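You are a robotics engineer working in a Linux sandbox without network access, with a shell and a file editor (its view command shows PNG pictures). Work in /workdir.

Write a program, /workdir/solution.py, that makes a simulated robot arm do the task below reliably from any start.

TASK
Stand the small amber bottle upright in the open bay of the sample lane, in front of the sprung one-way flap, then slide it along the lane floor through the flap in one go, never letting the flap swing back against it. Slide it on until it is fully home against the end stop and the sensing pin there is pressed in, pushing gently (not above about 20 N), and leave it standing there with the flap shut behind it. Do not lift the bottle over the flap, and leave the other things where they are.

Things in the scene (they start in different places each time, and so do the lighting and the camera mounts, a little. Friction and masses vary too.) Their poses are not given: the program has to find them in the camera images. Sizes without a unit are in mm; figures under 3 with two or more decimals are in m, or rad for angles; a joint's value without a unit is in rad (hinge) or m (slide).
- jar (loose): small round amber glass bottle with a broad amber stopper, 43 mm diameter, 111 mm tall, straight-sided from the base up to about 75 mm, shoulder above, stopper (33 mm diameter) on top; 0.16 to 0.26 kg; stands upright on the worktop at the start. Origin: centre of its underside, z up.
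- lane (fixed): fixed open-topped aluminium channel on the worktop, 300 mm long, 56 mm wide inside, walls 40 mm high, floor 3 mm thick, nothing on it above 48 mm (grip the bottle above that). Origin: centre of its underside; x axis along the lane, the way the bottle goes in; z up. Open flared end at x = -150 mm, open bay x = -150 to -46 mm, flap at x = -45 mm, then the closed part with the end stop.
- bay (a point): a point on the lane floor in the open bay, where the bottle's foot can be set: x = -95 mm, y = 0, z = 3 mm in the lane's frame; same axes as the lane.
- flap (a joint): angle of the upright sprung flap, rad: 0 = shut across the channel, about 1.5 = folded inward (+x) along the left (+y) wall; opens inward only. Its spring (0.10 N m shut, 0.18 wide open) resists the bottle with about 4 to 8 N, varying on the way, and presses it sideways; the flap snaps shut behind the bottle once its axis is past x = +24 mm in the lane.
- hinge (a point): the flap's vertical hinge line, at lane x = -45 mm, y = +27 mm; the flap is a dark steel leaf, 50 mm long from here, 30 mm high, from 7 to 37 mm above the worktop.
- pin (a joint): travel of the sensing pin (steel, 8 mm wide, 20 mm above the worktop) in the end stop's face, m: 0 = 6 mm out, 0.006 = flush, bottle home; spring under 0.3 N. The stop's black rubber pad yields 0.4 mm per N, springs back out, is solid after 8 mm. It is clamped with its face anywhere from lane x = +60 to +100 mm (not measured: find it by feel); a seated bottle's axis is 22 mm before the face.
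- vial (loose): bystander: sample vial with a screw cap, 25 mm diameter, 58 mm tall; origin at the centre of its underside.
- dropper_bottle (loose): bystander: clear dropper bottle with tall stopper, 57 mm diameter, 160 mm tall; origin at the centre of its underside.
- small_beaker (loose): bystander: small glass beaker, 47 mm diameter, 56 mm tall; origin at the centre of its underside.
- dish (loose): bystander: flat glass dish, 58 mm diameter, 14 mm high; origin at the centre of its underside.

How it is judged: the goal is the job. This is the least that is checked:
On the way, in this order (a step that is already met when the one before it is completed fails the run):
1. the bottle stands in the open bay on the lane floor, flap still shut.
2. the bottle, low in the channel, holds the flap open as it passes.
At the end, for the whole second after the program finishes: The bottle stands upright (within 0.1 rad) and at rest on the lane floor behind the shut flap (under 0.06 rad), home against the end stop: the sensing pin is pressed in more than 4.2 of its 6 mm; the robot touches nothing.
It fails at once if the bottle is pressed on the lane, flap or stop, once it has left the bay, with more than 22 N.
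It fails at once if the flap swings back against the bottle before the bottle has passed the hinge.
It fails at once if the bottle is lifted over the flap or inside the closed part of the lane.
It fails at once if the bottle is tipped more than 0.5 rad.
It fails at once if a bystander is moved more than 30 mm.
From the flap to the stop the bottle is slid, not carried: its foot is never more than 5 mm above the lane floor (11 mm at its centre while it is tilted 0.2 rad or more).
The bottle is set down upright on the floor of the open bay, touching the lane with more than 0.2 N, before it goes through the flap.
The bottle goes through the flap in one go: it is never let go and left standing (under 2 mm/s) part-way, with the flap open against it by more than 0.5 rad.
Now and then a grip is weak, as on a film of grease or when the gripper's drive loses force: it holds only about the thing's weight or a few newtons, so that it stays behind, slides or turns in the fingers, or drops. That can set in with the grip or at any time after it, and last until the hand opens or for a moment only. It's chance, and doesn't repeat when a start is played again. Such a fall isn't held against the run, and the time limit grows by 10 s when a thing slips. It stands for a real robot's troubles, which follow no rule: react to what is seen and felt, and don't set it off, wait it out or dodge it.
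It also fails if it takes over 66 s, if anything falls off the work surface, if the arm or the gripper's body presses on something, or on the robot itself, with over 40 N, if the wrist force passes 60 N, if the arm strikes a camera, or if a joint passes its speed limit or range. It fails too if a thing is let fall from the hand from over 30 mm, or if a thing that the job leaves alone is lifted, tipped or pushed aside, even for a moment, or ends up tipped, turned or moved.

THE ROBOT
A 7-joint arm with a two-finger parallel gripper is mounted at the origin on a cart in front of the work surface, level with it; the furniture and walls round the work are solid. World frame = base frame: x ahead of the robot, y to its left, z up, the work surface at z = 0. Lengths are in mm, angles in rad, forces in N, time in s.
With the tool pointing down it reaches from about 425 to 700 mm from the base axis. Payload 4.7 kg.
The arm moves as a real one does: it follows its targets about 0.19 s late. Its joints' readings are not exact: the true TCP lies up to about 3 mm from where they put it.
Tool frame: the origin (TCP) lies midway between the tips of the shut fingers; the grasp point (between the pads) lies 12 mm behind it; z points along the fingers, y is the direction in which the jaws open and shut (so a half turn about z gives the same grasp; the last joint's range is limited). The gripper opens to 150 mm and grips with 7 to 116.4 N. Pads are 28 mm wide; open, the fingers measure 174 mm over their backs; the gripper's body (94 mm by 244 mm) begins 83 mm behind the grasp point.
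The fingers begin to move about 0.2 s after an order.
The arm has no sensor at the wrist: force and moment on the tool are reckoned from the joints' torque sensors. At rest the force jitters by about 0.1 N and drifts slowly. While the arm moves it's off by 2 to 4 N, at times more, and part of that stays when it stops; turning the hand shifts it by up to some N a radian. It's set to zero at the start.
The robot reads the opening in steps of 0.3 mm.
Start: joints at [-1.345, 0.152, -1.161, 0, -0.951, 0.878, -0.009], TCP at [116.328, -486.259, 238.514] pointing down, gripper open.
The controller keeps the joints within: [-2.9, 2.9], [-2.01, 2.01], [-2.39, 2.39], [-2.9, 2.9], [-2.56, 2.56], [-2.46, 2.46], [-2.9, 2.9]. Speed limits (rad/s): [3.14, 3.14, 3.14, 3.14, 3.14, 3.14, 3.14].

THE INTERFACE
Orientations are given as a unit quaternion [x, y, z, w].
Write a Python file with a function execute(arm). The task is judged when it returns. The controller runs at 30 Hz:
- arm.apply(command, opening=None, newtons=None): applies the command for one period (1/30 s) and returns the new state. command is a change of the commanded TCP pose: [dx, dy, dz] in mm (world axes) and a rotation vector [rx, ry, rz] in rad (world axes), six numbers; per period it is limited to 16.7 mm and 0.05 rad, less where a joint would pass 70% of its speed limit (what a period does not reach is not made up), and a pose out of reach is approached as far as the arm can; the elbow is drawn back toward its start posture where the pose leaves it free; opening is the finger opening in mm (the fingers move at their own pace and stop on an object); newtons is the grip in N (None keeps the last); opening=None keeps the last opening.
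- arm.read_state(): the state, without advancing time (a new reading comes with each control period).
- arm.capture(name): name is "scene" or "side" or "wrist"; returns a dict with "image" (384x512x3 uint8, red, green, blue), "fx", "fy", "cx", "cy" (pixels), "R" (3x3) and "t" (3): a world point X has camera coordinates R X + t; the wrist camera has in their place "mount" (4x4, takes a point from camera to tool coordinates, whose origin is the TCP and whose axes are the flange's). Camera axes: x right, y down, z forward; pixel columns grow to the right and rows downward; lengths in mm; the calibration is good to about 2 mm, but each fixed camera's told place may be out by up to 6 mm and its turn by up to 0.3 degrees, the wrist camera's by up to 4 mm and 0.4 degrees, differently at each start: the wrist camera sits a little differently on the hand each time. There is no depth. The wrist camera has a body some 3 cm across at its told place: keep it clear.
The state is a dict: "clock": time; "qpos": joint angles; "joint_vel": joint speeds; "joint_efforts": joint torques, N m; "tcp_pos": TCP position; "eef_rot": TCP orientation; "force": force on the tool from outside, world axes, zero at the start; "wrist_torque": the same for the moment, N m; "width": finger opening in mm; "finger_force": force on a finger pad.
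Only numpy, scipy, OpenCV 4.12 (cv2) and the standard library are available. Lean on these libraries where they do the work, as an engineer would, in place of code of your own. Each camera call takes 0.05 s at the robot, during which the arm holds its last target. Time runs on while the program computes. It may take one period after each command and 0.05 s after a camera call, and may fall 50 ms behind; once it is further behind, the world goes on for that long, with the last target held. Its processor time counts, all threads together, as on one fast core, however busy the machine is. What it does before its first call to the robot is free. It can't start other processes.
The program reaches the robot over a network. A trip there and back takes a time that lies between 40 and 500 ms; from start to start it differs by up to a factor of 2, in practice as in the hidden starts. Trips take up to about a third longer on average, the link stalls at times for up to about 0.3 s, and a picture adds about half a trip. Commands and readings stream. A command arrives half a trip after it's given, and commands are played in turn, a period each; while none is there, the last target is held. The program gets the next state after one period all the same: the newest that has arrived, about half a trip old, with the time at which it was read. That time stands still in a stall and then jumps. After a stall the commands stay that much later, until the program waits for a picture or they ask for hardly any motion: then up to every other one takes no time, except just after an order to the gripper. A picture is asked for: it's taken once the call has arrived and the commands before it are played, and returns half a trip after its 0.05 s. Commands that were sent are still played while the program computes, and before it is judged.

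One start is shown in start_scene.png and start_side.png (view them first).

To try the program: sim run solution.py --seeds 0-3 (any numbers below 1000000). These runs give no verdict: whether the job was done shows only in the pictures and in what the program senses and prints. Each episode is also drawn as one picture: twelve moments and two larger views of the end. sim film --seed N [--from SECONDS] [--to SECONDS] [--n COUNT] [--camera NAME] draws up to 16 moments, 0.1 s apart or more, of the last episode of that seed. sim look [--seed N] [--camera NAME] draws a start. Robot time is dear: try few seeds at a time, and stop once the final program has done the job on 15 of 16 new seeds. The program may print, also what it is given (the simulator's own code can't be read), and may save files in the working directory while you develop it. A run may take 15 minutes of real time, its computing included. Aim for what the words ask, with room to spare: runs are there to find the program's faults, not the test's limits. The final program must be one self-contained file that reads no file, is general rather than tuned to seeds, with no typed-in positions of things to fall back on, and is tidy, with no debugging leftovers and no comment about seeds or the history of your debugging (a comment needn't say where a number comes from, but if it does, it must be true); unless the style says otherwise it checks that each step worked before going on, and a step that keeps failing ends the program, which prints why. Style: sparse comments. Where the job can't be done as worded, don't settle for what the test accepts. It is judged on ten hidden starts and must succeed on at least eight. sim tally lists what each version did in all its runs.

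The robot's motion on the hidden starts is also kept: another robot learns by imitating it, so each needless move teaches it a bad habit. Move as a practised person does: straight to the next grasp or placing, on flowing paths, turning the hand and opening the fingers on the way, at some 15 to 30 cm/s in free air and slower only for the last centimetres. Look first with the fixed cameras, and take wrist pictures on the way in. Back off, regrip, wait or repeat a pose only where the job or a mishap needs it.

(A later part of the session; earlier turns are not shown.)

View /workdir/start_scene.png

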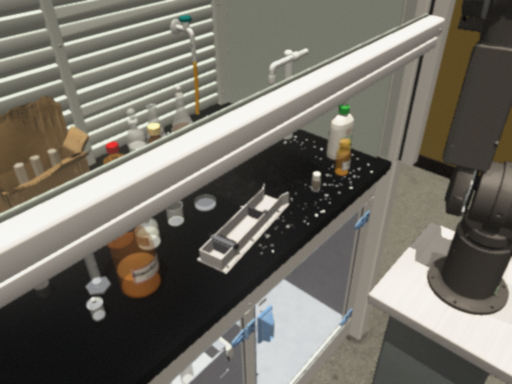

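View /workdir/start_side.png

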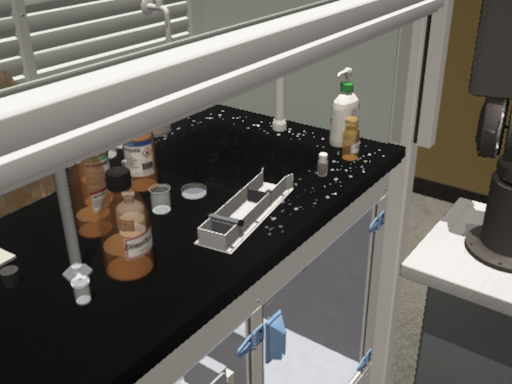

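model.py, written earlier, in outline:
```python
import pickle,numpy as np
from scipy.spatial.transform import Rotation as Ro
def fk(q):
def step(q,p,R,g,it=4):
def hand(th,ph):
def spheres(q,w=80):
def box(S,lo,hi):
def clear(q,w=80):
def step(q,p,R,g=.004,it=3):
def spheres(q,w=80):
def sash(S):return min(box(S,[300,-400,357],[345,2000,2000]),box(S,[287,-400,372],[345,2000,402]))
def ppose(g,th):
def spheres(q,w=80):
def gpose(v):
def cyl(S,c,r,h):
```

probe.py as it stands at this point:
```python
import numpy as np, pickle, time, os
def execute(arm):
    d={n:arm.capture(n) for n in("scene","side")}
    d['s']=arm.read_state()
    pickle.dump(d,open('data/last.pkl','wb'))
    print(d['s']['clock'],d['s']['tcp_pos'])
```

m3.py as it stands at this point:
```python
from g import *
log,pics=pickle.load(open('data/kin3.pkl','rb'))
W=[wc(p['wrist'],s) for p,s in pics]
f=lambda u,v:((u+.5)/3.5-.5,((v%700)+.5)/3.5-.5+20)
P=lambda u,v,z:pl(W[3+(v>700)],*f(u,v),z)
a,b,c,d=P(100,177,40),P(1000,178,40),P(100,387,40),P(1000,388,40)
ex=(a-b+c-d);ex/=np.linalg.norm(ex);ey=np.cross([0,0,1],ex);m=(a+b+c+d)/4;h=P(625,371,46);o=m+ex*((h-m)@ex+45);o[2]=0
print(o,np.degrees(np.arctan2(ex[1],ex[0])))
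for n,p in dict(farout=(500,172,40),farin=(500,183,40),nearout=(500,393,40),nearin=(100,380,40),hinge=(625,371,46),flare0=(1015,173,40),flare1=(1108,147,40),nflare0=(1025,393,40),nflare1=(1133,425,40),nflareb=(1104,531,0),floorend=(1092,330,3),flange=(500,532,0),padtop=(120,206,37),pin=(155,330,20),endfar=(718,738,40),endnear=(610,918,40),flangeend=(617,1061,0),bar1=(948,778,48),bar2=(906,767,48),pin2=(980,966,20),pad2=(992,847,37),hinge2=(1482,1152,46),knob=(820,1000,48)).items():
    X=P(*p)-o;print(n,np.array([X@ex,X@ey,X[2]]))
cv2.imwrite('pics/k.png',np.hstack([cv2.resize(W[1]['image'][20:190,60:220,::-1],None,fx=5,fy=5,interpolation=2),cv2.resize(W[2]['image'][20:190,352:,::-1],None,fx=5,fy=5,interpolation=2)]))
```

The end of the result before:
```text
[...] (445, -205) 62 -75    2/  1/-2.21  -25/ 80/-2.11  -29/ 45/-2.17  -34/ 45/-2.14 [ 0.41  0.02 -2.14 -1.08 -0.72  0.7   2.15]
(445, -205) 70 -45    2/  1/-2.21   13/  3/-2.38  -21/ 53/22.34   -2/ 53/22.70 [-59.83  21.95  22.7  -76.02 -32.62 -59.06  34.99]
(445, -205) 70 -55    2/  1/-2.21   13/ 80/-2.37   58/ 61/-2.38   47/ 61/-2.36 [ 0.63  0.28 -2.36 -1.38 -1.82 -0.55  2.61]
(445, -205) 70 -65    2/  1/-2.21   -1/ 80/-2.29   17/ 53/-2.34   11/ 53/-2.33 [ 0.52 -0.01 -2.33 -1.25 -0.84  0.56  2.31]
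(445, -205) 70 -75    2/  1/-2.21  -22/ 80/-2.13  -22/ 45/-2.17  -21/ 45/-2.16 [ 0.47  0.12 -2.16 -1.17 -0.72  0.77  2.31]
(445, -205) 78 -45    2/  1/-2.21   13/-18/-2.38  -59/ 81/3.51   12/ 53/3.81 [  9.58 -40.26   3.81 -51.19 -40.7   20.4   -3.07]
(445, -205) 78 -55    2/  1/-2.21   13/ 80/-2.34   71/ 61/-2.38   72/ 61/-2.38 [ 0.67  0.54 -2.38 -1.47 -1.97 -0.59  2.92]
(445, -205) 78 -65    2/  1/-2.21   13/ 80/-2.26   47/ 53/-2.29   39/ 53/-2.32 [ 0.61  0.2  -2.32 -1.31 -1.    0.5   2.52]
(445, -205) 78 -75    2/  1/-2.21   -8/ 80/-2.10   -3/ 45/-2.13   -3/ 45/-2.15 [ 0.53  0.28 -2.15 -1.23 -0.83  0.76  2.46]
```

```bash
cd /workdir; cat > mot.py <<'E'
# ---------------------------------------------------------------- motion
# A hand pose is (x, y, z, tilt, heading): the point between the pads, the fingers' angle from
# straight down and their compass direction. The jaws always stay level.

DT = 1 / 30
START_TCP = np.array([116.328, -486.259, 238.514])
GRIP_DEPTH = 14
HAND_LENGTH = 348
TILT = np.radians(70)
METRIC = np.array([1, 1, 1, 220, 220])


def direction(angle):
    return np.array([np.cos(angle), np.sin(angle)])


def tool_frame(pose):
    turn = Rotation.from_euler("ZY", [pose[4], np.pi - pose[3]])
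    return pose[:3] + turn.apply([0, 0, GRIP_DEPTH]), turn


def side_grip(xy, z):
    """A nearly level hand, swung left so the wrist fits between the shoulder and the hood's sash."""
    radius, bearing = np.hypot(*xy), np.arctan2(xy[1], xy[0])
    wrist = np.interp(bearing, [-0.45, 0.0], [282, 305])
    length = HAND_LENGTH * np.sin(TILT)
    swing = np.arccos(min((radius ** 2 + length ** 2 - wrist ** 2) / (2 * radius * length), 0.94))
    return np.r_[xy, z, TILT, bearing - swing]


def shifted(pose, back=0.0, left=0.0, up=0.0, tilt=0.0, heading=0.0):
    xy = left * direction(pose[4] + np.pi / 2) - back * direction(pose[4])
    return pose + np.r_[xy, up, tilt, heading]


def timed_path(corners, speed, creep=0.0, end_speed=0.0):
    """One pose per period along a spline that rounds the corners; the last `creep` mm are slow."""
    degree = min(2, len(corners) - 1)
    knots = np.r_[[0] * degree, np.linspace(0, 1, len(corners) - degree + 1), [1] * degree]
    poses = BSpline(knots, np.array(corners), degree)(np.linspace(0, 1, 300))
    s = np.r_[0, np.cumsum(np.linalg.norm(np.diff(poses, axis=0) * METRIC, axis=1) + 1e-6)]
    left = s[-1] - s
    v = np.minimum(speed, np.sqrt(np.minimum(1200 * s, end_speed ** 2 + 900 * left)))
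    if creep:
        v = np.minimum(v, np.sqrt(45 ** 2 + 600 * np.maximum(left - creep, 0)))
    t = np.r_[0, np.cumsum(2 * np.diff(s) / (v[1:] + v[:-1]))]
    ticks = np.linspace(0, t[-1], int(np.ceil(t[-1] / DT)) + 1)[1:]
    return np.stack([np.interp(ticks, t, column) for column in poses.T], 1)
E
cat > k5.py <<'E'
from model import *
from scipy.spatial.transform import Rotation
from scipy.interpolate import BSpline
import sys
from multiprocessing import Pool
exec(open('mot.py').read())
np.set_printoptions(precision=2)
def run(a):
    j,l=a;j=np.array(j,float);yaw=np.radians(l[2]);u=direction(yaw);b=l[:2]-95*u
    st=np.r_[START_TCP+[0,0,14],0,np.arctan2(START_TCP[1],START_TCP[0])]
    g=side_grip(j,69);look=shifted(g,back=130,left=-20,up=32,tilt=-.45,heading=.1)
    bay=side_grip(b,72);mid=side_grip(l[:2]+28*u,72);mid[4]=min(mid[4],yaw-np.pi/2);end=mid.copy();end[:2]+=54*u
    via=shifted(st,back=190,left=50,up=-60,tilt=.25)
    segs=[([st,via,look],300,0),([look,shifted(g,back=75,up=28),g],200,15),([g,shifted(g,up=75),shifted(.65*g+.35*bay,up=70),shifted(bay,up=68),shifted(bay,up=20),bay],240,10),([bay,mid],50,0),([mid,end],30,0),([end,shifted(end,back=80,up=30)],200,0)]
    q=Q0.copy();o=[]
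    for c,sp,cr in segs:
        m=[];P=timed_path(c,sp,cr)
        for v in P:
            p,R=tool_frame(v);q1=step(q,p,R.as_matrix());S=spheres(q1,110);m.append([sash(S),other(S),q1[2],-np.abs(q1-q).max()*30]);q=q1
        m=np.min(m,0);o.append(f'{m[0]:3.0f}/{m[1]:3.0f}/{-m[2]:.2f}/{-m[3]:.1f}/{len(P)} |')
    return ' '.join(map(str,[*a,*o]))
J=[(415,-35),(445,-80),(410,-160),(450,-160),(410,-210),(430,-190),(450,-210)]
Ls=[(510,245,75),(510,170,105),(450,245,105),(450,170,75)]
for r in Pool(4).map(run,[(j,Ls[(i+k)%4]) for i,j in enumerate(J) for k in(0,1)]):print(r)
E
OMP_NUM_THREADS=1 python3 k5.py
```

```text
(415, -35) (510, 245, 75)  11/ 22/2.36/3.1/82 |  53/201/2.37/0.8/48 |  54/137/2.38/0.7/64 | 124/ 24/2.38/0.1/77 | 116/-12/2.09/0.1/56 |  94/-12/1.96/0.4/25 |
(415, -35) (510, 170, 105)  11/ 22/2.36/3.1/82 |  53/201/2.37/0.8/48 |  54/183/2.38/1.1/60 | 124/104/2.38/0.1/83 | 124/ 74/2.38/0.1/56 | 100/ 74/2.29/0.6/25 |
(445, -80) (510, 170, 105)   3/ 19/2.38/2.6/79 |  44/148/2.38/0.9/48 |  55/148/2.38/0.7/62 | 124/104/2.38/0.1/83 | 124/ 74/2.38/0.1/56 | 100/ 74/2.29/0.6/25 |
(445, -80) (450, 245, 105)   3/ 19/2.38/2.6/79 |  44/148/2.38/0.9/48 |  54/140/2.38/0.7/68 | 124/ 91/2.38/0.1/87 | 124/ 64/2.38/0.1/56 | 121/ 64/2.27/0.5/25 |
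(410, -160) (450, 245, 105)   4/ 18/2.38/2.6/73 |  34/109/2.38/1.0/48 |  54/109/2.38/0.7/79 | 124/ 91/2.38/0.1/87 | 124/ 64/2.38/0.1/56 | 121/ 64/2.27/0.5/25 |
(410, -160) (450, 170, 75)   4/ 18/2.38/2.6/73 |  34/109/2.38/1.0/48 |  54/109/2.38/0.7/67 | 124/119/2.38/0.1/90 | 124/ 73/2.38/0.1/56 | 104/ 74/2.24/0.5/25 |
(450, -160) (450, 170, 75)  -1/ 16/2.38/2.3/74 |  27/ 87/2.38/1.2/48 |  50/ 87/2.38/0.7/66 | 124/119/2.36/0.1/90 | 124/ 73/2.36/0.1/56 | 104/ 74/2.22/0.5/25 |
(450, -160) (510, 245, 75)  -1/ 16/2.38/2.3/74 |  27/ 87/2.38/1.2/48 |  51/ 87/2.38/0.7/77 | 124/ 24/2.38/0.1/77 | 116/-12/2.09/0.1/56 |  94/-12/1.96/0.4/25 |
(410, -210) (510, 245, 75)   2/ 17/2.38/2.4/70 |  22/ 59/2.38/1.1/48 |  49/ 59/2.38/0.7/85 | 124/ 24/2.38/0.1/77 | 116/-12/2.09/0.1/56 |  94/-12/1.96/0.4/25 |
(410, -210) (510, 170, 105)   2/ 17/2.38/2.4/70 |  22/ 59/2.38/1.1/48 |  45/ 59/2.38/0.7/78 | 124/104/2.38/0.1/83 | 124/ 74/2.38/0.1/56 | 100/ 74/2.29/0.6/25 |
(430, -190) (510, 170, 105)   0/ 16/2.38/2.4/71 |  24/ 77/2.38/1.2/48 |  46/ 77/2.38/0.7/75 | 124/104/2.38/0.1/83 | 124/ 74/2.38/0.1/56 | 100/ 74/2.29/0.6/25 |
(430, -190) (450, 245, 105)   0/ 16/2.38/2.4/71 |  24/ 77/2.38/1.2/48 |  51/ 77/2.38/0.7/81 | 124/ 91/2.38/0.1/87 | 124/ 64/2.38/0.1/56 | 121/ 64/2.27/0.5/25 |
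(450, -210) (450, 245, 105)  -1/ 14/2.38/2.1/71 |  18/ 58/2.38/1.5/48 |  47/ 58/2.38/0.8/83 | 124/ 91/2.38/0.1/87 | 124/ 64/2.38/0.1/56 | 121/ 64/2.27/0.5/25 |
(450, -210) (450, 170, 75)  -1/ 14/2.38/2.1/71 |  18/ 58/2.38/1.5/48 |  46/ 58/2.38/0.8/72 | 124/119/2.33/0.1/90 | 124/ 73/2.33/0.1/56 | 104/ 74/2.20/0.5/25 |
```

```bash
cd /workdir; sed -i 's/np.interp(bearing, \[-0.45, 0.0\], \[282, 305\])/np.interp(bearing, [-0.45, 0.2], [286, 340])/' mot.py
cat > k6.py <<'E'
from model import *
from scipy.spatial.transform import Rotation
from scipy.interpolate import BSpline
from multiprocessing import Pool
exec(open('mot.py').read())
np.set_printoptions(precision=2)
M=np.array([[0,.9675,.2528],[-1,0,0],[0,-.2528,.9675]])
def run(j,x):
    j=np.array(j,float)
    st=np.r_[START_TCP+[0,0,14],0,np.arctan2(START_TCP[1],START_TCP[0])]
    g=side_grip(j,69);look=shifted(g,*x[:5])
    segs=[([st,shifted(st,*x[5:10]),shifted(look,*x[10:15]),look],300,0),([look,shifted(g,back=72,up=25,tilt=x[15]),g],200,0)]
    q=Q0.copy();o=[];n=0
    for k,(c,sp,cr) in enumerate(segs):
        m=[];P=timed_path(c,sp,cr);n+=len(P)
        for v in P[::-2][::-1]:
            p,R=tool_frame(v);q1=step(q,p,R.as_matrix(),.008,2);S=spheres(q1,90);m.append([sash(S),other(S),q1[2],-np.abs(q1-q).max()*15,cyl(S,j,21.5,111)]);q=q1
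        o.append(np.r_[np.min(m,0),q[2],q[5]])
    p,R=tool_frame(look);X=(R.inv().apply(np.array([[*j,0],[*j,111]])-p)-[-81.6,-1,-202])@M;uv=X[:,:2]/X[:,2:]*420+[254,194]
    h=lambda a:max(a,0)
    cost=n*.5+h(38-o[0][0])+h(38-o[1][0])+h(45-o[0][1])+40*h(-o[0][3]-1.8)+40*h(-o[1][3]-1.8)+h(30-o[0][4])+h(12-o[1][4])+.5*h(uv[0,1]-160)+.5*h(45-uv[1,1])+300*h(-2.37-o[0][2])+30*h(.5-o[1][6])+h(28-x[2])*2
    return cost,n,o,uv.ravel()
J=[(415,-35),(445,-80),(415,-200),(448,-200)]
def f(x):return np.mean([run(j,x)[0] for j in J])
x=np.array([130,-20,32,-.45,.1, 170,0,-90,.25,0, -20,-110,0,-.2,0,0]);sd=np.array([12,12,3,.05,.05,25,25,20,.12,.15,25,25,10,.1,.12,.04])
rng=np.random.default_rng(0)
with Pool(4) as p:
    for it in range(22):
        X=x+sd*rng.normal(size=(48,len(x)));c=np.array(p.map(f,X));e=X[np.argsort(c)[:10]];sd=.7*sd+.3*np.sqrt(((e-x)**2).mean(0));x=e.mean(0)
print(x.round(2).tolist())
for j in J:print(j,*run(j,x))
E
time OMP_NUM_THREADS=1 python3 k6.py
```

```text
[133.79, -39.92, 31.96, -0.42, 0.12, 162.41, -15.05, -87.15, 0.36, -0.53, 1.04, -106.41, -19.95, -0.48, -0.25, -0.04]
(415, -35) 64.2813836076376 128 [array([56.22, 53.07, -2.32, -1.81, 93.59, -2.31,  0.71]), array([ 62.97, 205.09,  -2.31,  -0.81,  14.51,  -2.31,   0.73])] [225.36 153.93 215.08  48.74]
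(445, -80) 66.5989651109722 126 [array([46.29, 53.07, -2.38, -1.54, 94.9 , -2.38,  0.64]), array([ 49.28, 151.01,  -2.38,  -0.86,  14.51,  -2.36,   0.66])] [225.36 153.93 215.08  48.74]
(415, -200) 67.71742037336921 118 [array([43.36, 53.07, -2.38, -1.73, 94.85, -2.38,  0.32]), array([46.48, 66.06, -2.38, -0.98, 14.51, -2.38,  0.33])] [225.36 153.93 215.08  48.74]
(448, -200) 75.1706712431376 119 [array([36.8 , 48.67, -2.38, -1.55, 95.9 , -2.38,  0.09]), array([41.44, 62.67, -2.38, -1.15, 14.51, -2.38,  0.14])] [225.36 153.93 215.08  48.74]

real	0m56.732s
user	3m37.945s
sys	0m0.218s
```

```bash
cd /workdir; cat > task.py <<'E'
class Hand:
    def __init__(self, arm):
        self.arm = arm
        self.state = arm.read_state()
        self.target = np.r_[START_TCP + [0, 0, GRIP_DEPTH], 0, np.arctan2(START_TCP[1], START_TCP[0])]
        self.forces = deque([self.state["force"]], maxlen=30)
        self.stale = 0

    @property
    def position(self):
        turn = Rotation.from_quat(self.state["eef_rot"])
        return self.state["tcp_pos"] - turn.apply([0, 0, GRIP_DEPTH])

    def force(self, count=3):
        return np.mean(list(self.forces)[-count:], axis=0)

    def step(self, pose=None, opening=None, newtons=None):
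        pose = self.target if pose is None else pose
        (p0, r0), (p1, r1) = tool_frame(self.target), tool_frame(pose)
        state = self.arm.apply(np.r_[p1 - p0, (r1 * r0.inv()).as_rotvec()], opening, newtons)
        self.stale = 0 if state["clock"] > self.state["clock"] else self.stale + 1
        self.target, self.state = pose.copy(), state
        if not self.stale:
            self.forces.append(state["force"])

    def move(self, corners, speed, creep=0.0, end_speed=0.0, until=None):
        for pose in timed_path([self.target, *corners], speed, creep, end_speed):
            self.step(pose)
            if until and until():
                return False
        return True

    def look(self):
        shot = self.arm.capture("wrist")
        self.state = self.arm.read_state()
        turn = Rotation.from_quat(self.state["eef_rot"]).as_matrix()
        R = (turn @ shot["mount"][:3, :3]).T
        return View(shot, R, -R @ (self.state["tcp_pos"] + turn @ shot["mount"][:3, 3]))


def execute(arm):
    hand = Hand(arm)
    def guard():
        if np.linalg.norm(hand.force())>20: raise Failure("force")
    def idle(n):
        for _ in range(n): hand.step()
    def pics():
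        for n in("wrist","scene","side"): arm.capture(n)
    views = [View(s, s["R"], s["t"]) for s in map(arm.capture, ("scene", "side"))]
    jar = np.mean([find_jar(v)[0] for v in views], 0)
    lane = np.mean([find_lane(v)[0] for v in views], 0)
    g = side_grip(jar, 69)
    look = shifted(g, 134, -40, 32, -0.42, 0.12)
    hand.step(opening=85)
    hand.move([shifted(hand.target, 162, -15, -87, 0.36, -0.53), shifted(look, 0, -106, -20, -0.48, -0.25), look], 300, until=guard)
    idle(4)
    j2, sc = fit_jar(hand.look(), jar, (8, 4, 2, 1, .5, .25))
    print(jar, j2, sc, lane)
    lane[:2] += (j2 - jar) * [.8, .65]
    g = side_grip(j2, 69)
    hand.move([shifted(g, 72, 0, 25, -0.04), g], 200, 8, until=guard)
    idle(5)
    hand.step(opening=0, newtons=70); idle(25)
    pics()
    at = lambda x, y=0: side_grip(place([[x, y, 0]], lane)[0, :2], 72)
    bay = at(-95)
    hand.move([shifted(g, up=75), shifted(.65 * g + .35 * bay, up=70), shifted(bay, up=68), shifted(bay, up=50)], 240, until=guard)
    idle(8)
    l2, sc = fit_lane(hand.look(), lane, (4, 2, 1, .5, .25), 1 / 400)
    pics()
    print(lane, l2, sc)
    hand.move([shifted(bay, up=6)], 100, 3, until=guard)
    idle(10)
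    f0 = hand.force(8)
    for i in range(60):
        hand.step(shifted(hand.target, up=-.3))
        if hand.force()[2] - f0[2] > 5: break
    z = hand.position[2]; print('z', z, hand.target[2])
    p = hand.target.copy(); p[2] = z + .5; hand.step(p); idle(10)
    mid = at(28); mid[2] = p[2]
    hand.move([mid], 45, end_speed=9, until=guard)
    u = direction(lane[2])
    for i in range(200):
        hand.step(hand.target + np.r_[.3 * u, 0, 0, 0])
        if i == 20: f0 = hand.force(8)
        if i > 20 and (f0 - hand.force())[:2] @ u > 6: break
    idle(25)
    for i in range(30): hand.step(hand.target - np.r_[.15 * u, 0, 0, 0])
    idle(15)
    pics()
    for w in np.linspace(43, 50, 15): hand.step(opening=w)
    hand.step(opening=65); idle(12)
    hand.move([shifted(hand.target, 60, 0, 25), shifted(hand.target, 130, 0, 40, -.3)], 200, until=guard)
    idle(12); pics()
E
cat > wrap.py <<'E'


import pickle as _pk
class _Log:
    def __init__(s,arm): s.a=arm;s.log=[];s.pics=[]
    def apply(s,c,opening=None,newtons=None):
        st=s.a.apply(c,opening,newtons);s.log.append((np.array(c),st,opening,newtons));return st
    def read_state(s): return s.a.read_state()
    def capture(s,n):
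        c=s.a.capture(n);s.pics.append((n,c,s.a.read_state(),len(s.log)));return c
_ex=execute
def execute(arm):
    l=_Log(arm);np.set_printoptions(precision=3,suppress=True)
    try:_ex(l)
    finally:_pk.dump((l.log,l.pics),open('data/last.pkl','wb'))
E
cat > build.sh <<'E'
(printf 'from collections import deque\n\n'; sed 's/^from scipy.spatial/from scipy.interpolate import BSpline\n&/' vis.py; printf '\n\n'; cat mot.py; printf '\n\n'; cat task.py) > solution.py; cat solution.py wrap.py > dev.py
E
cat > go.sh <<'E'
for s in "$@"; do sim run dev.py --seeds $s | grep -v '^1 run'; mv data/last.pkl data/r$s.pkl; done
E
cat > show.py <<'E'
import sys,pickle,cv2,numpy as np
from model import *
np.set_printoptions(precision=1)
log,pics=pickle.load(open(f'data/r{sys.argv[1]}.pkl','rb'))
C=np.cumsum([l[0][:3] for l in log],0)+[116.328,-486.259,238.514]
a,b,k=map(int,sys.argv[2:5]) if len(sys.argv)>2 else (0,0,1)
for i in range(a,min(b,len(log)),k):
    s=log[i][1];print(i,'%.2f'%s['clock'],C[i],s['tcp_pos']-C[max(i-9,0)],s['force'],s['wrist_torque']*10,'%.1f %.0f %.2f'%(s['width'],s['finger_force'],s['qpos'][2]))
S=[spheres(l[1]['qpos'],l[1]['width']) for l in log];print(len(log),'sash',min(map(sash,S)),'other',min(map(other,S)),[(p[0],p[3]) for p in pics])
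im=[p[1]['image'][...,::-1] for p in pics[2:]];im+=[0*im[0]]*(-len(im)%4)
cv2.imwrite('pics/k.png',np.vstack([np.hstack(im[i:i+4]) for i in range(0,len(im),4)]))
E
sh build.sh; sh go.sh 0; python3 show.py 0 0 1000 5
```

View /workdir/pics/k.png

```text
seed 0: ran (27.81 s, 0.08 s of it while the program computed)
  peaks (forces smoothed over 0.04 s; joint_speed as a share of its limit): {'wrist_N': 13.99, 'joint_speed': 0.49}
  printed:
    [438.  -65.5] [443.5 -76. ] 0.37771505 [452.483 233.108   1.618]
    [456.883 226.283   1.618] [448.883 215.033   1.637] 0.046352446
    z 71.49217842621123 66.9000000000001
seed 0 drawn, picture: /workdir/pics/film_16_0.png
0 0.42 [ 116.3 -486.3  238.5] [ 0.7  4.4 -8.5] [-0.7 -2.1  1.5] [-3.6  0.6  0.8] 150.0 0 -1.17
5 0.59 [ 114.5 -480.9  235.4] [ 0.6  4.5 -8.7] [-0.7 -0.9 -0.8] [-2.   0.   0.7] 150.0 0 -1.17
10 0.76 [ 109.6 -464.6  226.1] [ 0.8  4.  -5.9] [ 0.2 -1.6  0.6] [-1.8 -1.2  0.2] 138.0 0 -1.18
15 0.92 [ 102.8 -435.7  210.2] [ 0.4  4.3 -4.9] [ 1.3 -2.7  2.3] [-3.  -1.9  0.6] 104.4 0 -1.25
20 1.08 [  98.  -397.9  190.7] [-2.2  6.5 -5.1] [ 0.8 -3.   1.9] [-2.4 -1.4  0.8] 85.7 0 -1.39
25 1.25 [  98.2 -357.   171. ] [-2.7 11.8 -4.4] [ 0.8 -2.8  2.1] [-2.2 -2.   1.2] 85.0 0 -1.57
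30 1.43 [ 104.8 -314.   152. ] [-0.6 14.2 -4.1] [ 1.7 -0.2  0.4] [ 3.1 -4.1  0.5] 85.0 0 -1.76
35 1.58 [ 118.2 -271.   134.8] [ 1.  11.4 -2.3] [ 2.1 -1.8  0.4] [ 1.9 -5.   1.2] 85.0 0 -1.91
40 1.76 [ 137.4 -230.5  120.3] [ 3.1 13.4 -3. ] [ 2.  -1.4 -2.3] [ 4.9 -5.9  1. ] 85.0 0 -2.05
45 1.92 [ 160.6 -193.5  108.5] [ 3.4  9.6 -2. ] [ 1.8 -1.6 -1.3] [ 4.6 -4.9  1.2] 85.0 0 -2.14
50 2.08 [ 185.3 -158.1   98.7] [ 5.2  6.5 -0.1] [-1.5 -1.4 -0.9] [5.  0.1 0.2] 85.0 0 -2.21
55 2.26 [ 210.9 -123.5   90.8] [ 6.   7.2 -0.9] [-1.6 -1.9 -0.4] [ 4.6  3.  -0.5] 85.0 0 -2.25
60 2.42 [237.3 -90.   85.3] [ 4.   6.3 -0.5] [-1.9 -2.1 -0.2] [ 4.3  3.5 -0.6] 85.0 0 -2.28
65 2.59 [264.2 -58.4  82.7] [ 3.4  4.9 -0. ] [-1.3 -1.1 -1.4] [ 7.4  3.7 -0.9] 85.0 0 -2.30
70 2.75 [290.5 -29.9  83.2] [2.2 3.1 0.6] [-2.9 -2.6 -1.2] [ 5.5  7.6 -2.1] 85.0 0 -2.31
75 2.92 [310.9  -9.5  86. ] [4.7 5.5 0.5] [-1.4  0.1 -1.4] [10.2  7.7 -1.4] 85.0 0 -2.32
80 3.08 [324.4   3.1  89. ] [ 1.2  3.  -0.8] [-1.7 -1.4 -3.3] [11.1 10.  -2. ] 85.0 0 -2.33
85 3.26 [331.4   9.3  90.9] [ 2.   7.1 -1.8] [-2.9 -0.5 -2.2] [11.1 13.4 -3.1] 85.0 0 -2.33
90 3.42 [332.5  10.3  91.3] [-0.4  5.7 -2.7] [-4.5 -2.6 -3.9] [11.6 17.1 -6. ] 85.0 0 -2.34
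95 3.76 [334.4   9.4  91.2] [ 0.4  2.1 -1. ] [-4.5 -1.8 -5.1] [15.5 18.  -5.7] 85.0 0 -2.34
100 3.93 [345.8   3.2  90.5] [ 0.4 -0.9 -0.5] [-5.2 -1.6 -4.3] [14.7 18.  -6.1] 85.0 0 -2.34
105 4.09 [366.2  -9.   88.7] [ 2.8 -4.7  0.5] [-4.6 -1.6 -3.5] [15.7 16.9 -5.8] 85.0 0 -2.34
110 4.27 [387.7 -23.8  85.6] [ 6.4 -3.5  0.1] [-2.4 -3.3 -4.3] [15.2 15.3 -4.2] 85.0 0 -2.33
115 4.43 [409.2 -41.2  80.9] [ 5.6 -3.2 -0.7] [-2.4 -1.6 -4.4] [18.8 15.4 -3.7] 85.0 0 -2.33
120 4.59 [427.3 -58.4  75.2] [ 3.5 -4.5 -1.6] [-2.1 -3.3 -4.4] [18.  15.7 -5.4] 85.0 0 -2.33
125 4.76 [439.7 -72.   70.1] [ 0.8 -4.4 -0.5] [-0.5 -4.2 -6.4] [21.7 15.2 -3.2] 85.0 0 -2.33
130 4.92 [446.7 -80.4  66.8] [-1.1 -3.7  0.6] [-0.8 -3.1 -5.8] [22.7 15.  -3.1] 85.0 0 -2.33
135 5.09 [450.8 -85.8  64.5] [-1.9 -3.3  0.4] [-1.4 -4.7 -5. ] [20.3 15.  -4.7] 85.0 0 -2.33
140 5.27 [451.4 -86.5  64.2] [-1.1 -4.8  0.4] [-2.1 -6.1 -3.1] [17.9 14.1 -6.2] 85.0 0 -2.32
145 5.43 [451.4 -86.5  64.2] [-1.2 -1.1  0.2] [-1.6 -5.6 -4.7] [19.5 14.7 -5.5] 85.0 0 -2.32
150 5.59 [451.4 -86.5  64.2] [ 0.2  0.8 -1. ] [-1.7 -5.7 -4.7] [19.4 14.8 -5.4] 85.0 0 -2.32
155 5.76 [451.4 -86.5  64.2] [ 0.2  0.2 -0.8] [-0.8 -5.4 -5. ] [20.4 14.6 -4.2] 62.9 0 -2.32
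160 5.92 [451.4 -86.5  64.2] [ 0.2 -0.3 -0.4] [-0.7 -4.6 -5.5] [22.  15.4 -3.5] 40.9 70 -2.32
165 6.10 [451.4 -86.5  64.2] [ 0.2 -0.3 -0.4] [-0.9 -4.3 -6.8] [24.5 17.1 -4. ] 40.9 70 -2.32
170 6.78 [451.4 -86.5  65.6] [0.6 0.3 0.3] [-0.1 -4.8 -7.8] [25.9 17.5 -2.8] 40.9 70 -2.32
175 6.94 [451.4 -86.   80.5] [ 0.5 -0.   0.8] [-0.3 -4.4 -7.8] [25.8 17.5 -3. ] 40.9 70 -2.32
180 7.10 [452.  -80.7 111.6] [-0.2 -0.3  4.2] [-1.1 -3.8 -9. ] [27.4 18.9 -3.9] 40.9 70 -2.32
185 7.28 [454.7 -55.  137.1] [0.  1.5 9.6] [ 1.1 -5.8 -9.6] [27.1 17.6 -1.8] 40.9 70 -2.32
190 7.44 [458.6 -18.  136. ] [ 2.  10.   3.8] [ 0.2 -8.1 -7.1] [23.1 17.6 -4.8] 40.9 70 -2.31
195 7.61 [462.4  19.2 135.4] [ 2.2 10.8 -4.9] [-0.5 -5.3 -7.2] [22.7 20.  -4.5] 40.9 70 -2.30
200 7.77 [466.1  56.4 135.2] [ 1.1  6.  -0.4] [ 0.  -5.  -7.1] [21.8 21.2 -3.5] 40.9 70 -2.29
205 7.93 [469.6  91.5 133.6] [-0.9  4.4 -1.4] [-1.1 -5.2 -8.7] [21.3 25.1 -5.7] 40.9 70 -2.27
210 8.10 [471.9 115.3 128.2] [-0.9  3.5 -1.9] [-0.9 -4.4 -6.7] [18.2 25.  -5.4] 40.9 70 -2.26
215 8.27 [472.9 124.7 119.4] [-0.9  3.5 -1.9] [-2.9 -5.3 -6.3] [15.  27.2 -9.2] 40.9 70 -2.25
220 8.43 [472.9 125.  117.2] [-1.2  0.9 -1.4] [-2.8 -6.  -5.8] [13.5 27.1 -9.3] 40.9 70 -2.24
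225 8.61 [472.9 125.  117.2] [-0.9 -1.9  1.4] [-1.9 -5.3 -6.7] [14.7 27.5 -7.6] 40.9 70 -2.24
230 9.45 [472.9 125.  112. ] [-0.1  0.4 -0.1] [-2.5 -5.5 -6.2] [13.5 27.5 -8.8] 40.9 70 -2.24
235 9.62 [472.9 125.   95.8] [-0.   0.3 -1.6] [-2.4 -6.1 -5.7] [13.  27.1 -9.2] 40.9 70 -2.24
240 9.78 [472.9 125.   80.9] [ 0.4  1.5 -1.5] [-2.5 -6.9 -5.6] [ 12.2  26.9 -10.3] 40.9 70 -2.24
245 9.95 [472.9 125.   73.5] [0.7 2.5 0.7] [-2.1 -6.  -4.4] [11.2 25.4 -8.8] 40.9 70 -2.24
250 10.12 [472.9 125.   73.2] [0.7 2.3 2.1] [-1.3 -3.2 -5.7] [14.5 26.3 -4.9] 40.9 70 -2.24
255 10.28 [472.9 125.   73.2] [0.3 0.9 1.9] [-1.1 -5.4 -6.3] [13.8 26.8 -6.8] 40.9 70 -2.24
260 10.45 [472.9 125.   72. ] [0.2 0.5 0.3] [-1.4 -4.3 -6. ] [14.  26.4 -6.2] 40.9 70 -2.24
265 10.61 [472.9 125.   70.5] [ 0.1  0.6 -0.7] [-1.3 -4.4 -5.6] [13.7 25.8 -5.9] 40.9 70 -2.24
270 10.78 [472.9 125.   69. ] [-0.1  0.3 -0.8] [-1.7 -4.2 -5. ] [13.1 25.6 -6.5] 40.9 70 -2.24
275 10.95 [472.9 125.   67.5] [ 0.   0.2 -0.7] [-1.7 -4.  -5.5] [14.  26.3 -6.2] 40.9 70 -2.24
280 11.12 [472.9 125.   66. ] [-0.1 -0.1 -0.8] [-2.3 -4.7 -6.3] [14.5 27.4 -7.3] 40.9 70 -2.24
285 11.28 [472.9 125.   64.5] [-0.1 -0.8 -0.4] [-2.8 -4.7 -7. ] [15.2 28.7 -8.2] 40.9 70 -2.24
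290 11.44 [472.9 125.   63. ] [ 0.1 -1.2  1. ] [-5.3 -3.  -2.5] [12.6 22.8 -7.5] 40.9 70 -2.24
295 11.62 [472.9 125.   67.2] [ 0.6 -1.6  2.6] [-7.9 -0.7  2.6] [ 9.6 15.8 -6.2] 40.9 70 -2.24
300 11.78 [472.9 125.   67.2] [ 0.8 -1.8  4.1] [-7.3 -0.3  3.2] [10.1 15.1 -5.2] 40.9 70 -2.24
305 11.94 [472.9 125.3  67.2] [ 0.9 -1.7 -0.4] [-4.9 -1.3 -1.5] [13.4 20.5 -4.4] 40.9 70 -2.24
310 12.12 [472.7 131.4  67.2] [ 1.  -1.6 -0.4] [-3.4 -3.  -3.9] [14.1 23.6 -5.8] 40.9 70 -2.24
315 12.28 [472.5 138.   67.2] [ 0.9 -1.2 -0.2] [-2.5 -5.  -5.9] [13.3 25.5 -8.9] 40.9 70 -2.24
320 12.45 [472.3 144.6  67.2] [ 0.6 -4.4 -0.4] [-3.  -5.5 -6.4] [13.3 26.8 -9.3] 40.9 70 -2.24
325 12.61 [472.1 151.2  67.2] [ 0.1 -1.2 -0.2] [-0.9 -4.4 -7.5] [14.8 28.6 -5.6] 40.9 70 -2.24
330 12.78 [471.9 157.8  67.2] [0.2 2.3 0.6] [-0.7 -3.7 -6.7] [14.3 28.1 -4.6] 40.9 70 -2.24
335 12.95 [471.7 164.4  67.2] [-0.2  1.3  0.4] [-2.  -8.4 -6.7] [  8.6  29.5 -13.3] 40.9 70 -2.25
340 13.12 [471.4 171.1  67.2] [-0.2 -1.7  0.5] [ -1.2 -10.3  -6.5] [  5.9  28.4 -17.1] 40.9 70 -2.25
345 13.28 [471.2 177.7  67.2] [-0.4 -3.1  0.5] [ -3.  -13.6  -7.7] [  3.8  31.3 -23.4] 40.9 70 -2.25
350 13.45 [471.  184.3  67.2] [-0.2 -3.7  0.9] [ -4.  -12.7  -6.9] [  2.7  31.3 -25. ] 40.9 70 -2.25
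355 13.61 [470.8 190.9  67.2] [ 0.1 -4.5  1.3] [ -0.4 -13.3  -6.6] [  1.8  27.6 -22.8] 40.9 70 -2.26
360 13.78 [470.5 197.5  67.2] [ 0.5 -3.2  1.5] [  2.  -11.8  -7.2] [  3.4  26.4 -18.3] 40.9 70 -2.26
365 13.94 [470.3 204.2  67.2] [ 0.6 -3.6  1.8] [  0.2 -11.8  -6.7] [  2.4  26.7 -19.8] 40.9 70 -2.26
370 14.11 [470.1 210.8  67.2] [ 0.8 -2.5  1.7] [ 1.2 -9.5 -6.2] [  3.8  25.6 -15.1] 40.9 70 -2.26
375 14.28 [469.8 217.4  67.2] [ 0.7 -1.4  1.2] [ 0.7 -9.1 -6.9] [  4.3  27.4 -14.3] 40.9 70 -2.26
380 14.45 [469.6 224.   67.2] [ 0.6 -0.5  0.9] [ 0.7 -9.7 -7.1] [  3.9  28.1 -14.6] 40.9 70 -2.26
385 14.62 [469.3 230.7  67.2] [ 0.5 -0.   0.8] [ 0.4 -9.5 -7.8] [  4.3  30.1 -14.6] 40.9 70 -2.27
390 14.78 [469.1 237.3  67.2] [0.3 1.2 0.3] [ 0.3 -6.9 -7.8] [  5.7  29.7 -10.4] 40.9 70 -2.27
395 14.94 [468.8 243.9  67.2] [0.  1.4 0.1] [ 0.8 -7.4 -7.8] [ 5.3 30.  -9.9] 40.9 70 -2.27
400 15.12 [468.6 250.5  67.2] [-0.   2.7  0. ] [-0.8 -4.9 -6. ] [ 7.  28.5 -6.7] 40.9 70 -2.27
405 15.28 [468.5 252.8  67.2] [-0.5  1.9 -0.5] [-3.3 -6.9 -6.5] [  3.8  32.7 -12. ] 40.9 70 -2.27
410 15.44 [468.4 254.3  67.2] [-0.3 -0.2 -0.2] [-4.  -6.6 -7.6] [  4.6  35.2 -11.8] 40.9 70 -2.27
415 15.61 [468.3 255.8  67.2] [-0.3 -1.  -0.2] [-3.9 -7.  -7.7] [  4.3  34.9 -12.2] 40.9 70 -2.27
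420 15.78 [468.2 257.3  67.2] [-0.4 -1.6 -0.4] [-3.4 -6.5 -8.8] [  5.1  35.8 -11. ] 40.9 70 -2.27
425 15.94 [468.2 258.8  67.2] [-0.   0.1 -0.1] [-3.9 -4.8 -7.8] [ 6.  35.5 -9.2] 40.9 70 -2.27
430 16.12 [468.1 260.3  67.2] [ 0.1  1.7 -0.5] [-4.2 -4.8 -7.5] [ 5.5 34.9 -9.4] 40.9 70 -2.26
435 16.27 [468.  261.8  67.2] [0.4 1.8 0.3] [-3.9 -5.  -6.9] [ 5.2 34.1 -9.4] 40.9 70 -2.25
440 16.40 [468.  263.3  67.2] [0.3 0.8 0.2] [-4.9 -5.5 -7.2] [  4.9  34.9 -10.6] 40.9 70 -2.25
445 16.62 [467.9 264.8  67.2] [0.1 0.6 0. ] [-3.7 -4.9 -7.2] [ 5.6 34.5 -9.1] 40.9 70 -2.25
450 16.77 [467.8 266.3  67.2] [ 0.  -0.1  0. ] [-3.7 -4.8 -7.9] [ 6.1 35.4 -9. ] 40.9 70 -2.24
455 16.94 [467.7 267.8  67.2] [ 0.  -0.2 -0. ] [-3.4 -5.6 -8. ] [ 5.6 35.  -9.9] 40.9 70 -2.24
460 17.11 [467.7 269.3  67.2] [ 0.  -0.3 -0. ] [-3.2 -5.4 -6.7] [ 4.8 33.1 -9.7] 40.9 70 -2.23
465 17.27 [467.6 270.8  67.2] [ 0.  -0.3 -0. ] [-3.  -5.9 -7.5] [  4.8  34.  -10.4] 40.9 70 -2.23
470 17.45 [467.5 272.3  67.2] [ 0.  -0.2 -0. ] [-3.7 -7.2 -7.5] [  4.1  34.9 -12.6] 40.9 70 -2.23
475 17.62 [467.5 273.8  67.2] [ 0.  -0.3 -0. ] [-4.2 -7.6 -9.1] [  5.   37.3 -13.4] 40.9 70 -2.22
480 17.78 [467.4 275.3  67.2] [ 0.  -0.3 -0. ] [-4.7 -6.5 -8.5] [  5.4  36.9 -12.2] 40.9 70 -2.22
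485 17.94 [467.3 276.8  67.2] [ 0.  -0.3 -0. ] [-4.1 -6.3 -8.5] [  5.6  36.3 -11.3] 40.9 70 -2.21
490 18.11 [467.2 278.3  67.2] [ 0.  -0.3 -0. ] [-3.3 -6.  -7.7] [  5.   34.7 -10.6] 40.9 70 -2.21
495 18.28 [467.2 279.8  67.2] [ 0.  -0.2 -0. ] [-3.1 -6.3 -8.4] [  5.3  35.6 -10.9] 40.9 70 -2.20
500 18.45 [467.1 281.3  67.2] [ 0.  -0.3 -0. ] [-3.5 -7.3 -7.5] [  4.   34.3 -12.1] 40.9 70 -2.20
505 18.62 [467.  282.8  67.2] [ 0.  -0.2 -0. ] [-3.4 -7.  -7.2] [  4.2  34.3 -11.8] 40.9 70 -2.20
510 18.77 [467.  284.3  67.2] [ 0.  -0.3 -0. ] [-3.6 -6.4 -7.9] [  5.  35. -11.] 40.9 70 -2.19
515 18.94 [466.9 285.8  67.2] [ 0.  -0.3 -0. ] [-2.5 -7.3 -7.6] [  4.5  34.3 -11.6] 40.9 70 -2.19
520 19.12 [466.8 287.3  67.2] [ 0.  -0.3 -0. ] [-2.2 -6.8 -7.4] [  4.3  33.6 -11. ] 40.9 70 -2.18
525 19.28 [466.7 288.8  67.2] [ 0.  -0.4 -0. ] [-2.7 -6.4 -7.9] [  5.   34.5 -10.4] 40.9 70 -2.18
530 19.45 [466.7 290.3  67.2] [ 0.  -0.3 -0. ] [-3.  -6.7 -8.1] [  5.   35.4 -11.3] 40.9 70 -2.17
535 19.61 [466.6 291.8  67.2] [ 0.  -0.4  0. ] [-2.  -5.5 -7.6] [ 5.1 33.4 -8.9] 40.9 70 -2.17
540 19.78 [466.5 293.3  67.2] [ 0.  -0.3 -0. ] [-2.1 -5.6 -6.6] [ 4.5 32.6 -9.6] 40.9 70 -2.17
545 19.94 [466.5 294.8  67.2] [ 0.2 -1.2  0. ] [-3.4 -6.6 -6.8] [  3.4  33.4 -12. ] 40.9 70 -2.16
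550 20.11 [466.4 296.3  67.2] [ 0.2 -2.1  0. ] [-3.4 -8.2 -6.7] [  1.5  33.9 -15.2] 40.9 70 -2.16
555 20.28 [466.3 297.8  67.2] [ 0.2 -2.7  0.1] [ -4.4 -10.6  -7.2] [ -0.9  35.7 -20.5] 40.9 70 -2.15
560 20.45 [466.2 299.3  67.2] [ 0.3 -3.6  0.1] [ -4.2 -12.   -7.3] [ -2.4  36.1 -23.2] 40.9 70 -2.15
565 20.62 [466.2 300.8  67.2] [ 0.3 -4.5  0.2] [ -4.1 -12.9  -7.5] [ -3.6  36.3 -25.3] 40.9 70 -2.15
570 20.77 [466.2 300.8  67.2] [ 0.4 -5.5  0.2] [ -4.8 -13.8  -7.3] [ -4.8  36.5 -27.1] 40.9 70 -2.14
575 20.94 [466.2 300.8  67.2] [ 0.4 -6.3  0.2] [ -5.5 -14.8  -7.4] [ -5.5  37.7 -29.6] 40.9 70 -2.14
580 21.11 [466.2 300.8  67.2] [ 0.4 -6.2  0.2] [ -5.8 -15.1  -6.9] [ -5.8  37.1 -30. ] 40.9 70 -2.14
585 21.27 [466.2 300.8  67.2] [ 0.4 -6.2  0.2] [ -5.7 -14.8  -6.8] [ -6.1  37.1 -30. ] 40.9 70 -2.14
590 21.45 [466.2 300.8  67.2] [ 0.4 -6.2  0.2] [ -5.6 -14.9  -6.8] [ -6.   36.8 -29.8] 40.9 70 -2.14
595 21.61 [466.2 300.   67.2] [ 0.4 -6.2  0.2] [ -5.9 -14.8  -7. ] [ -6.1  36.8 -30. ] 40.9 70 -2.14
600 21.77 [466.2 299.3  67.2] [ 0.4 -6.   0.2] [ -5.7 -14.9  -6.9] [ -5.9  36.8 -29.8] 40.9 70 -2.14
605 21.95 [466.3 298.5  67.2] [ 0.4 -5.3  0.3] [ -5.9 -14.9  -6.9] [ -6.   36.8 -29.8] 40.9 70 -2.14
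610 22.11 [466.3 297.8  67.2] [ 0.4 -4.5  0.2] [ -5.7 -14.8  -6.9] [ -5.9  36.8 -30. ] 40.9 70 -2.14
615 22.27 [466.4 297.   67.2] [ 0.3 -3.8  0.2] [ -5.9 -14.8  -6.9] [ -5.9  36.8 -29.8] 40.9 70 -2.14
620 22.45 [466.4 296.3  67.2] [ 0.3 -3.1  0.2] [ -5.7 -14.7  -6.8] [ -6.   36.9 -29.8] 40.9 70 -2.14
625 22.62 [466.4 296.3  67.2] [ 0.2 -2.4  0.2] [ -5.6 -14.1  -6.3] [ -5.3  35.4 -28.3] 40.9 70 -2.14
630 22.78 [466.4 296.3  67.2] [ 0.2 -2.2  0.2] [ -5.  -13.6  -5.8] [ -4.5  33.4 -27. ] 40.9 70 -2.14
635 22.95 [466.4 296.3  67.2] [ 0.2 -2.2  0.2] [ -5.1 -13.2  -5.4] [ -4.3  32.9 -26.6] 40.9 70 -2.14
640 23.62 [466.4 296.3  67.2] [ 0.2 -2.2  0.1] [ -5.1 -13.5  -5.5] [ -4.4  32.8 -26.9] 40.9 70 -2.14
645 23.79 [466.4 296.3  67.2] [ 0.4 -1.6  0.6] [-2.  -9.9 -3.6] [ -0.9  24.6 -19.5] 42.5 3 -2.14
650 23.97 [466.4 296.3  67.2] [ 0.1 -0.5  0.6] [-2.9 -7.6 -5.5] [  2.7  29.8 -15.3] 45.3 2 -2.14
655 24.12 [466.4 296.3  67.2] [-0.1 -0.2 -0. ] [-1.8 -7.8 -6.1] [  3.   29.6 -13.4] 47.9 1 -2.15
660 24.30 [466.4 296.3  67.2] [-0.1  1.2 -0.2] [-1.9 -5.8 -6.1] [ 4.5 29.6 -9.1] 55.9 0 -2.15
665 24.47 [465.2 296.5  67.7] [-0.2  1.3  0. ] [-2.3 -6.5 -5. ] [  3.6  28.7 -10.3] 64.8 0 -2.15
670 24.62 [451.6 298.9  73.2] [-0.4  1.3  0. ] [-1.7 -6.  -5.2] [ 4.  28.6 -9.1] 65.0 0 -2.15
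675 24.80 [424.3 303.9  82.8] [-5.   5.6 -0.1] [-2.7 -2.7 -6. ] [ 5.2 29.6 -6.1] 65.0 0 -2.15
680 24.97 [395.5 309.1  91.2] [-7.6  3.2  1.2] [-1.7 -5.1 -5.6] [ 4.2 28.9 -8.4] 65.0 0 -2.15
685 25.13 [368.4 314.   97.6] [-5.5 -0.4 -0.8] [-2.  -5.  -6.3] [ 4.9 29.4 -7.6] 65.0 0 -2.14
690 25.30 [348.3 317.7 101.5] [-4.9  0.1 -1. ] [-4.6 -3.8 -4.7] [ 4.7 29.  -7.5] 65.0 0 -2.12
695 25.46 [338.2 319.5 103.3] [-4.2  2.8 -2. ] [-6.5 -2.9 -6.1] [ 3.8 30.2 -6.8] 65.0 0 -2.10
700 25.63 [336.5 319.8 103.5] [-2.8  1.4 -1.9] [-4.8 -4.9 -3.5] [ 1.3 26.8 -8.1] 65.0 0 -2.07
705 25.79 [336.5 319.8 103.5] [-1.4  1.6 -1.5] [-5.3 -4.4 -2.1] [ 0.5 25.1 -8. ] 65.0 0 -2.06
710 25.97 [336.5 319.8 103.5] [-1.1  0.8 -0.7] [-5.2 -4.8 -2.4] [ 0.4 25.4 -8.5] 65.0 0 -2.05
711 sash 47.37541128721326 other 51.952485192894436 [('scene', 0), ('side', 0), ('wrist', 93), ('wrist', 169), ('scene', 169), ('side', 169), ('wrist', 227), ('wrist', 227), ('scene', 227), ('side', 227), ('wrist', 636), ('scene', 636), ('side', 636), ('wrist', 711), ('scene', 711), ('side', 711)]
```

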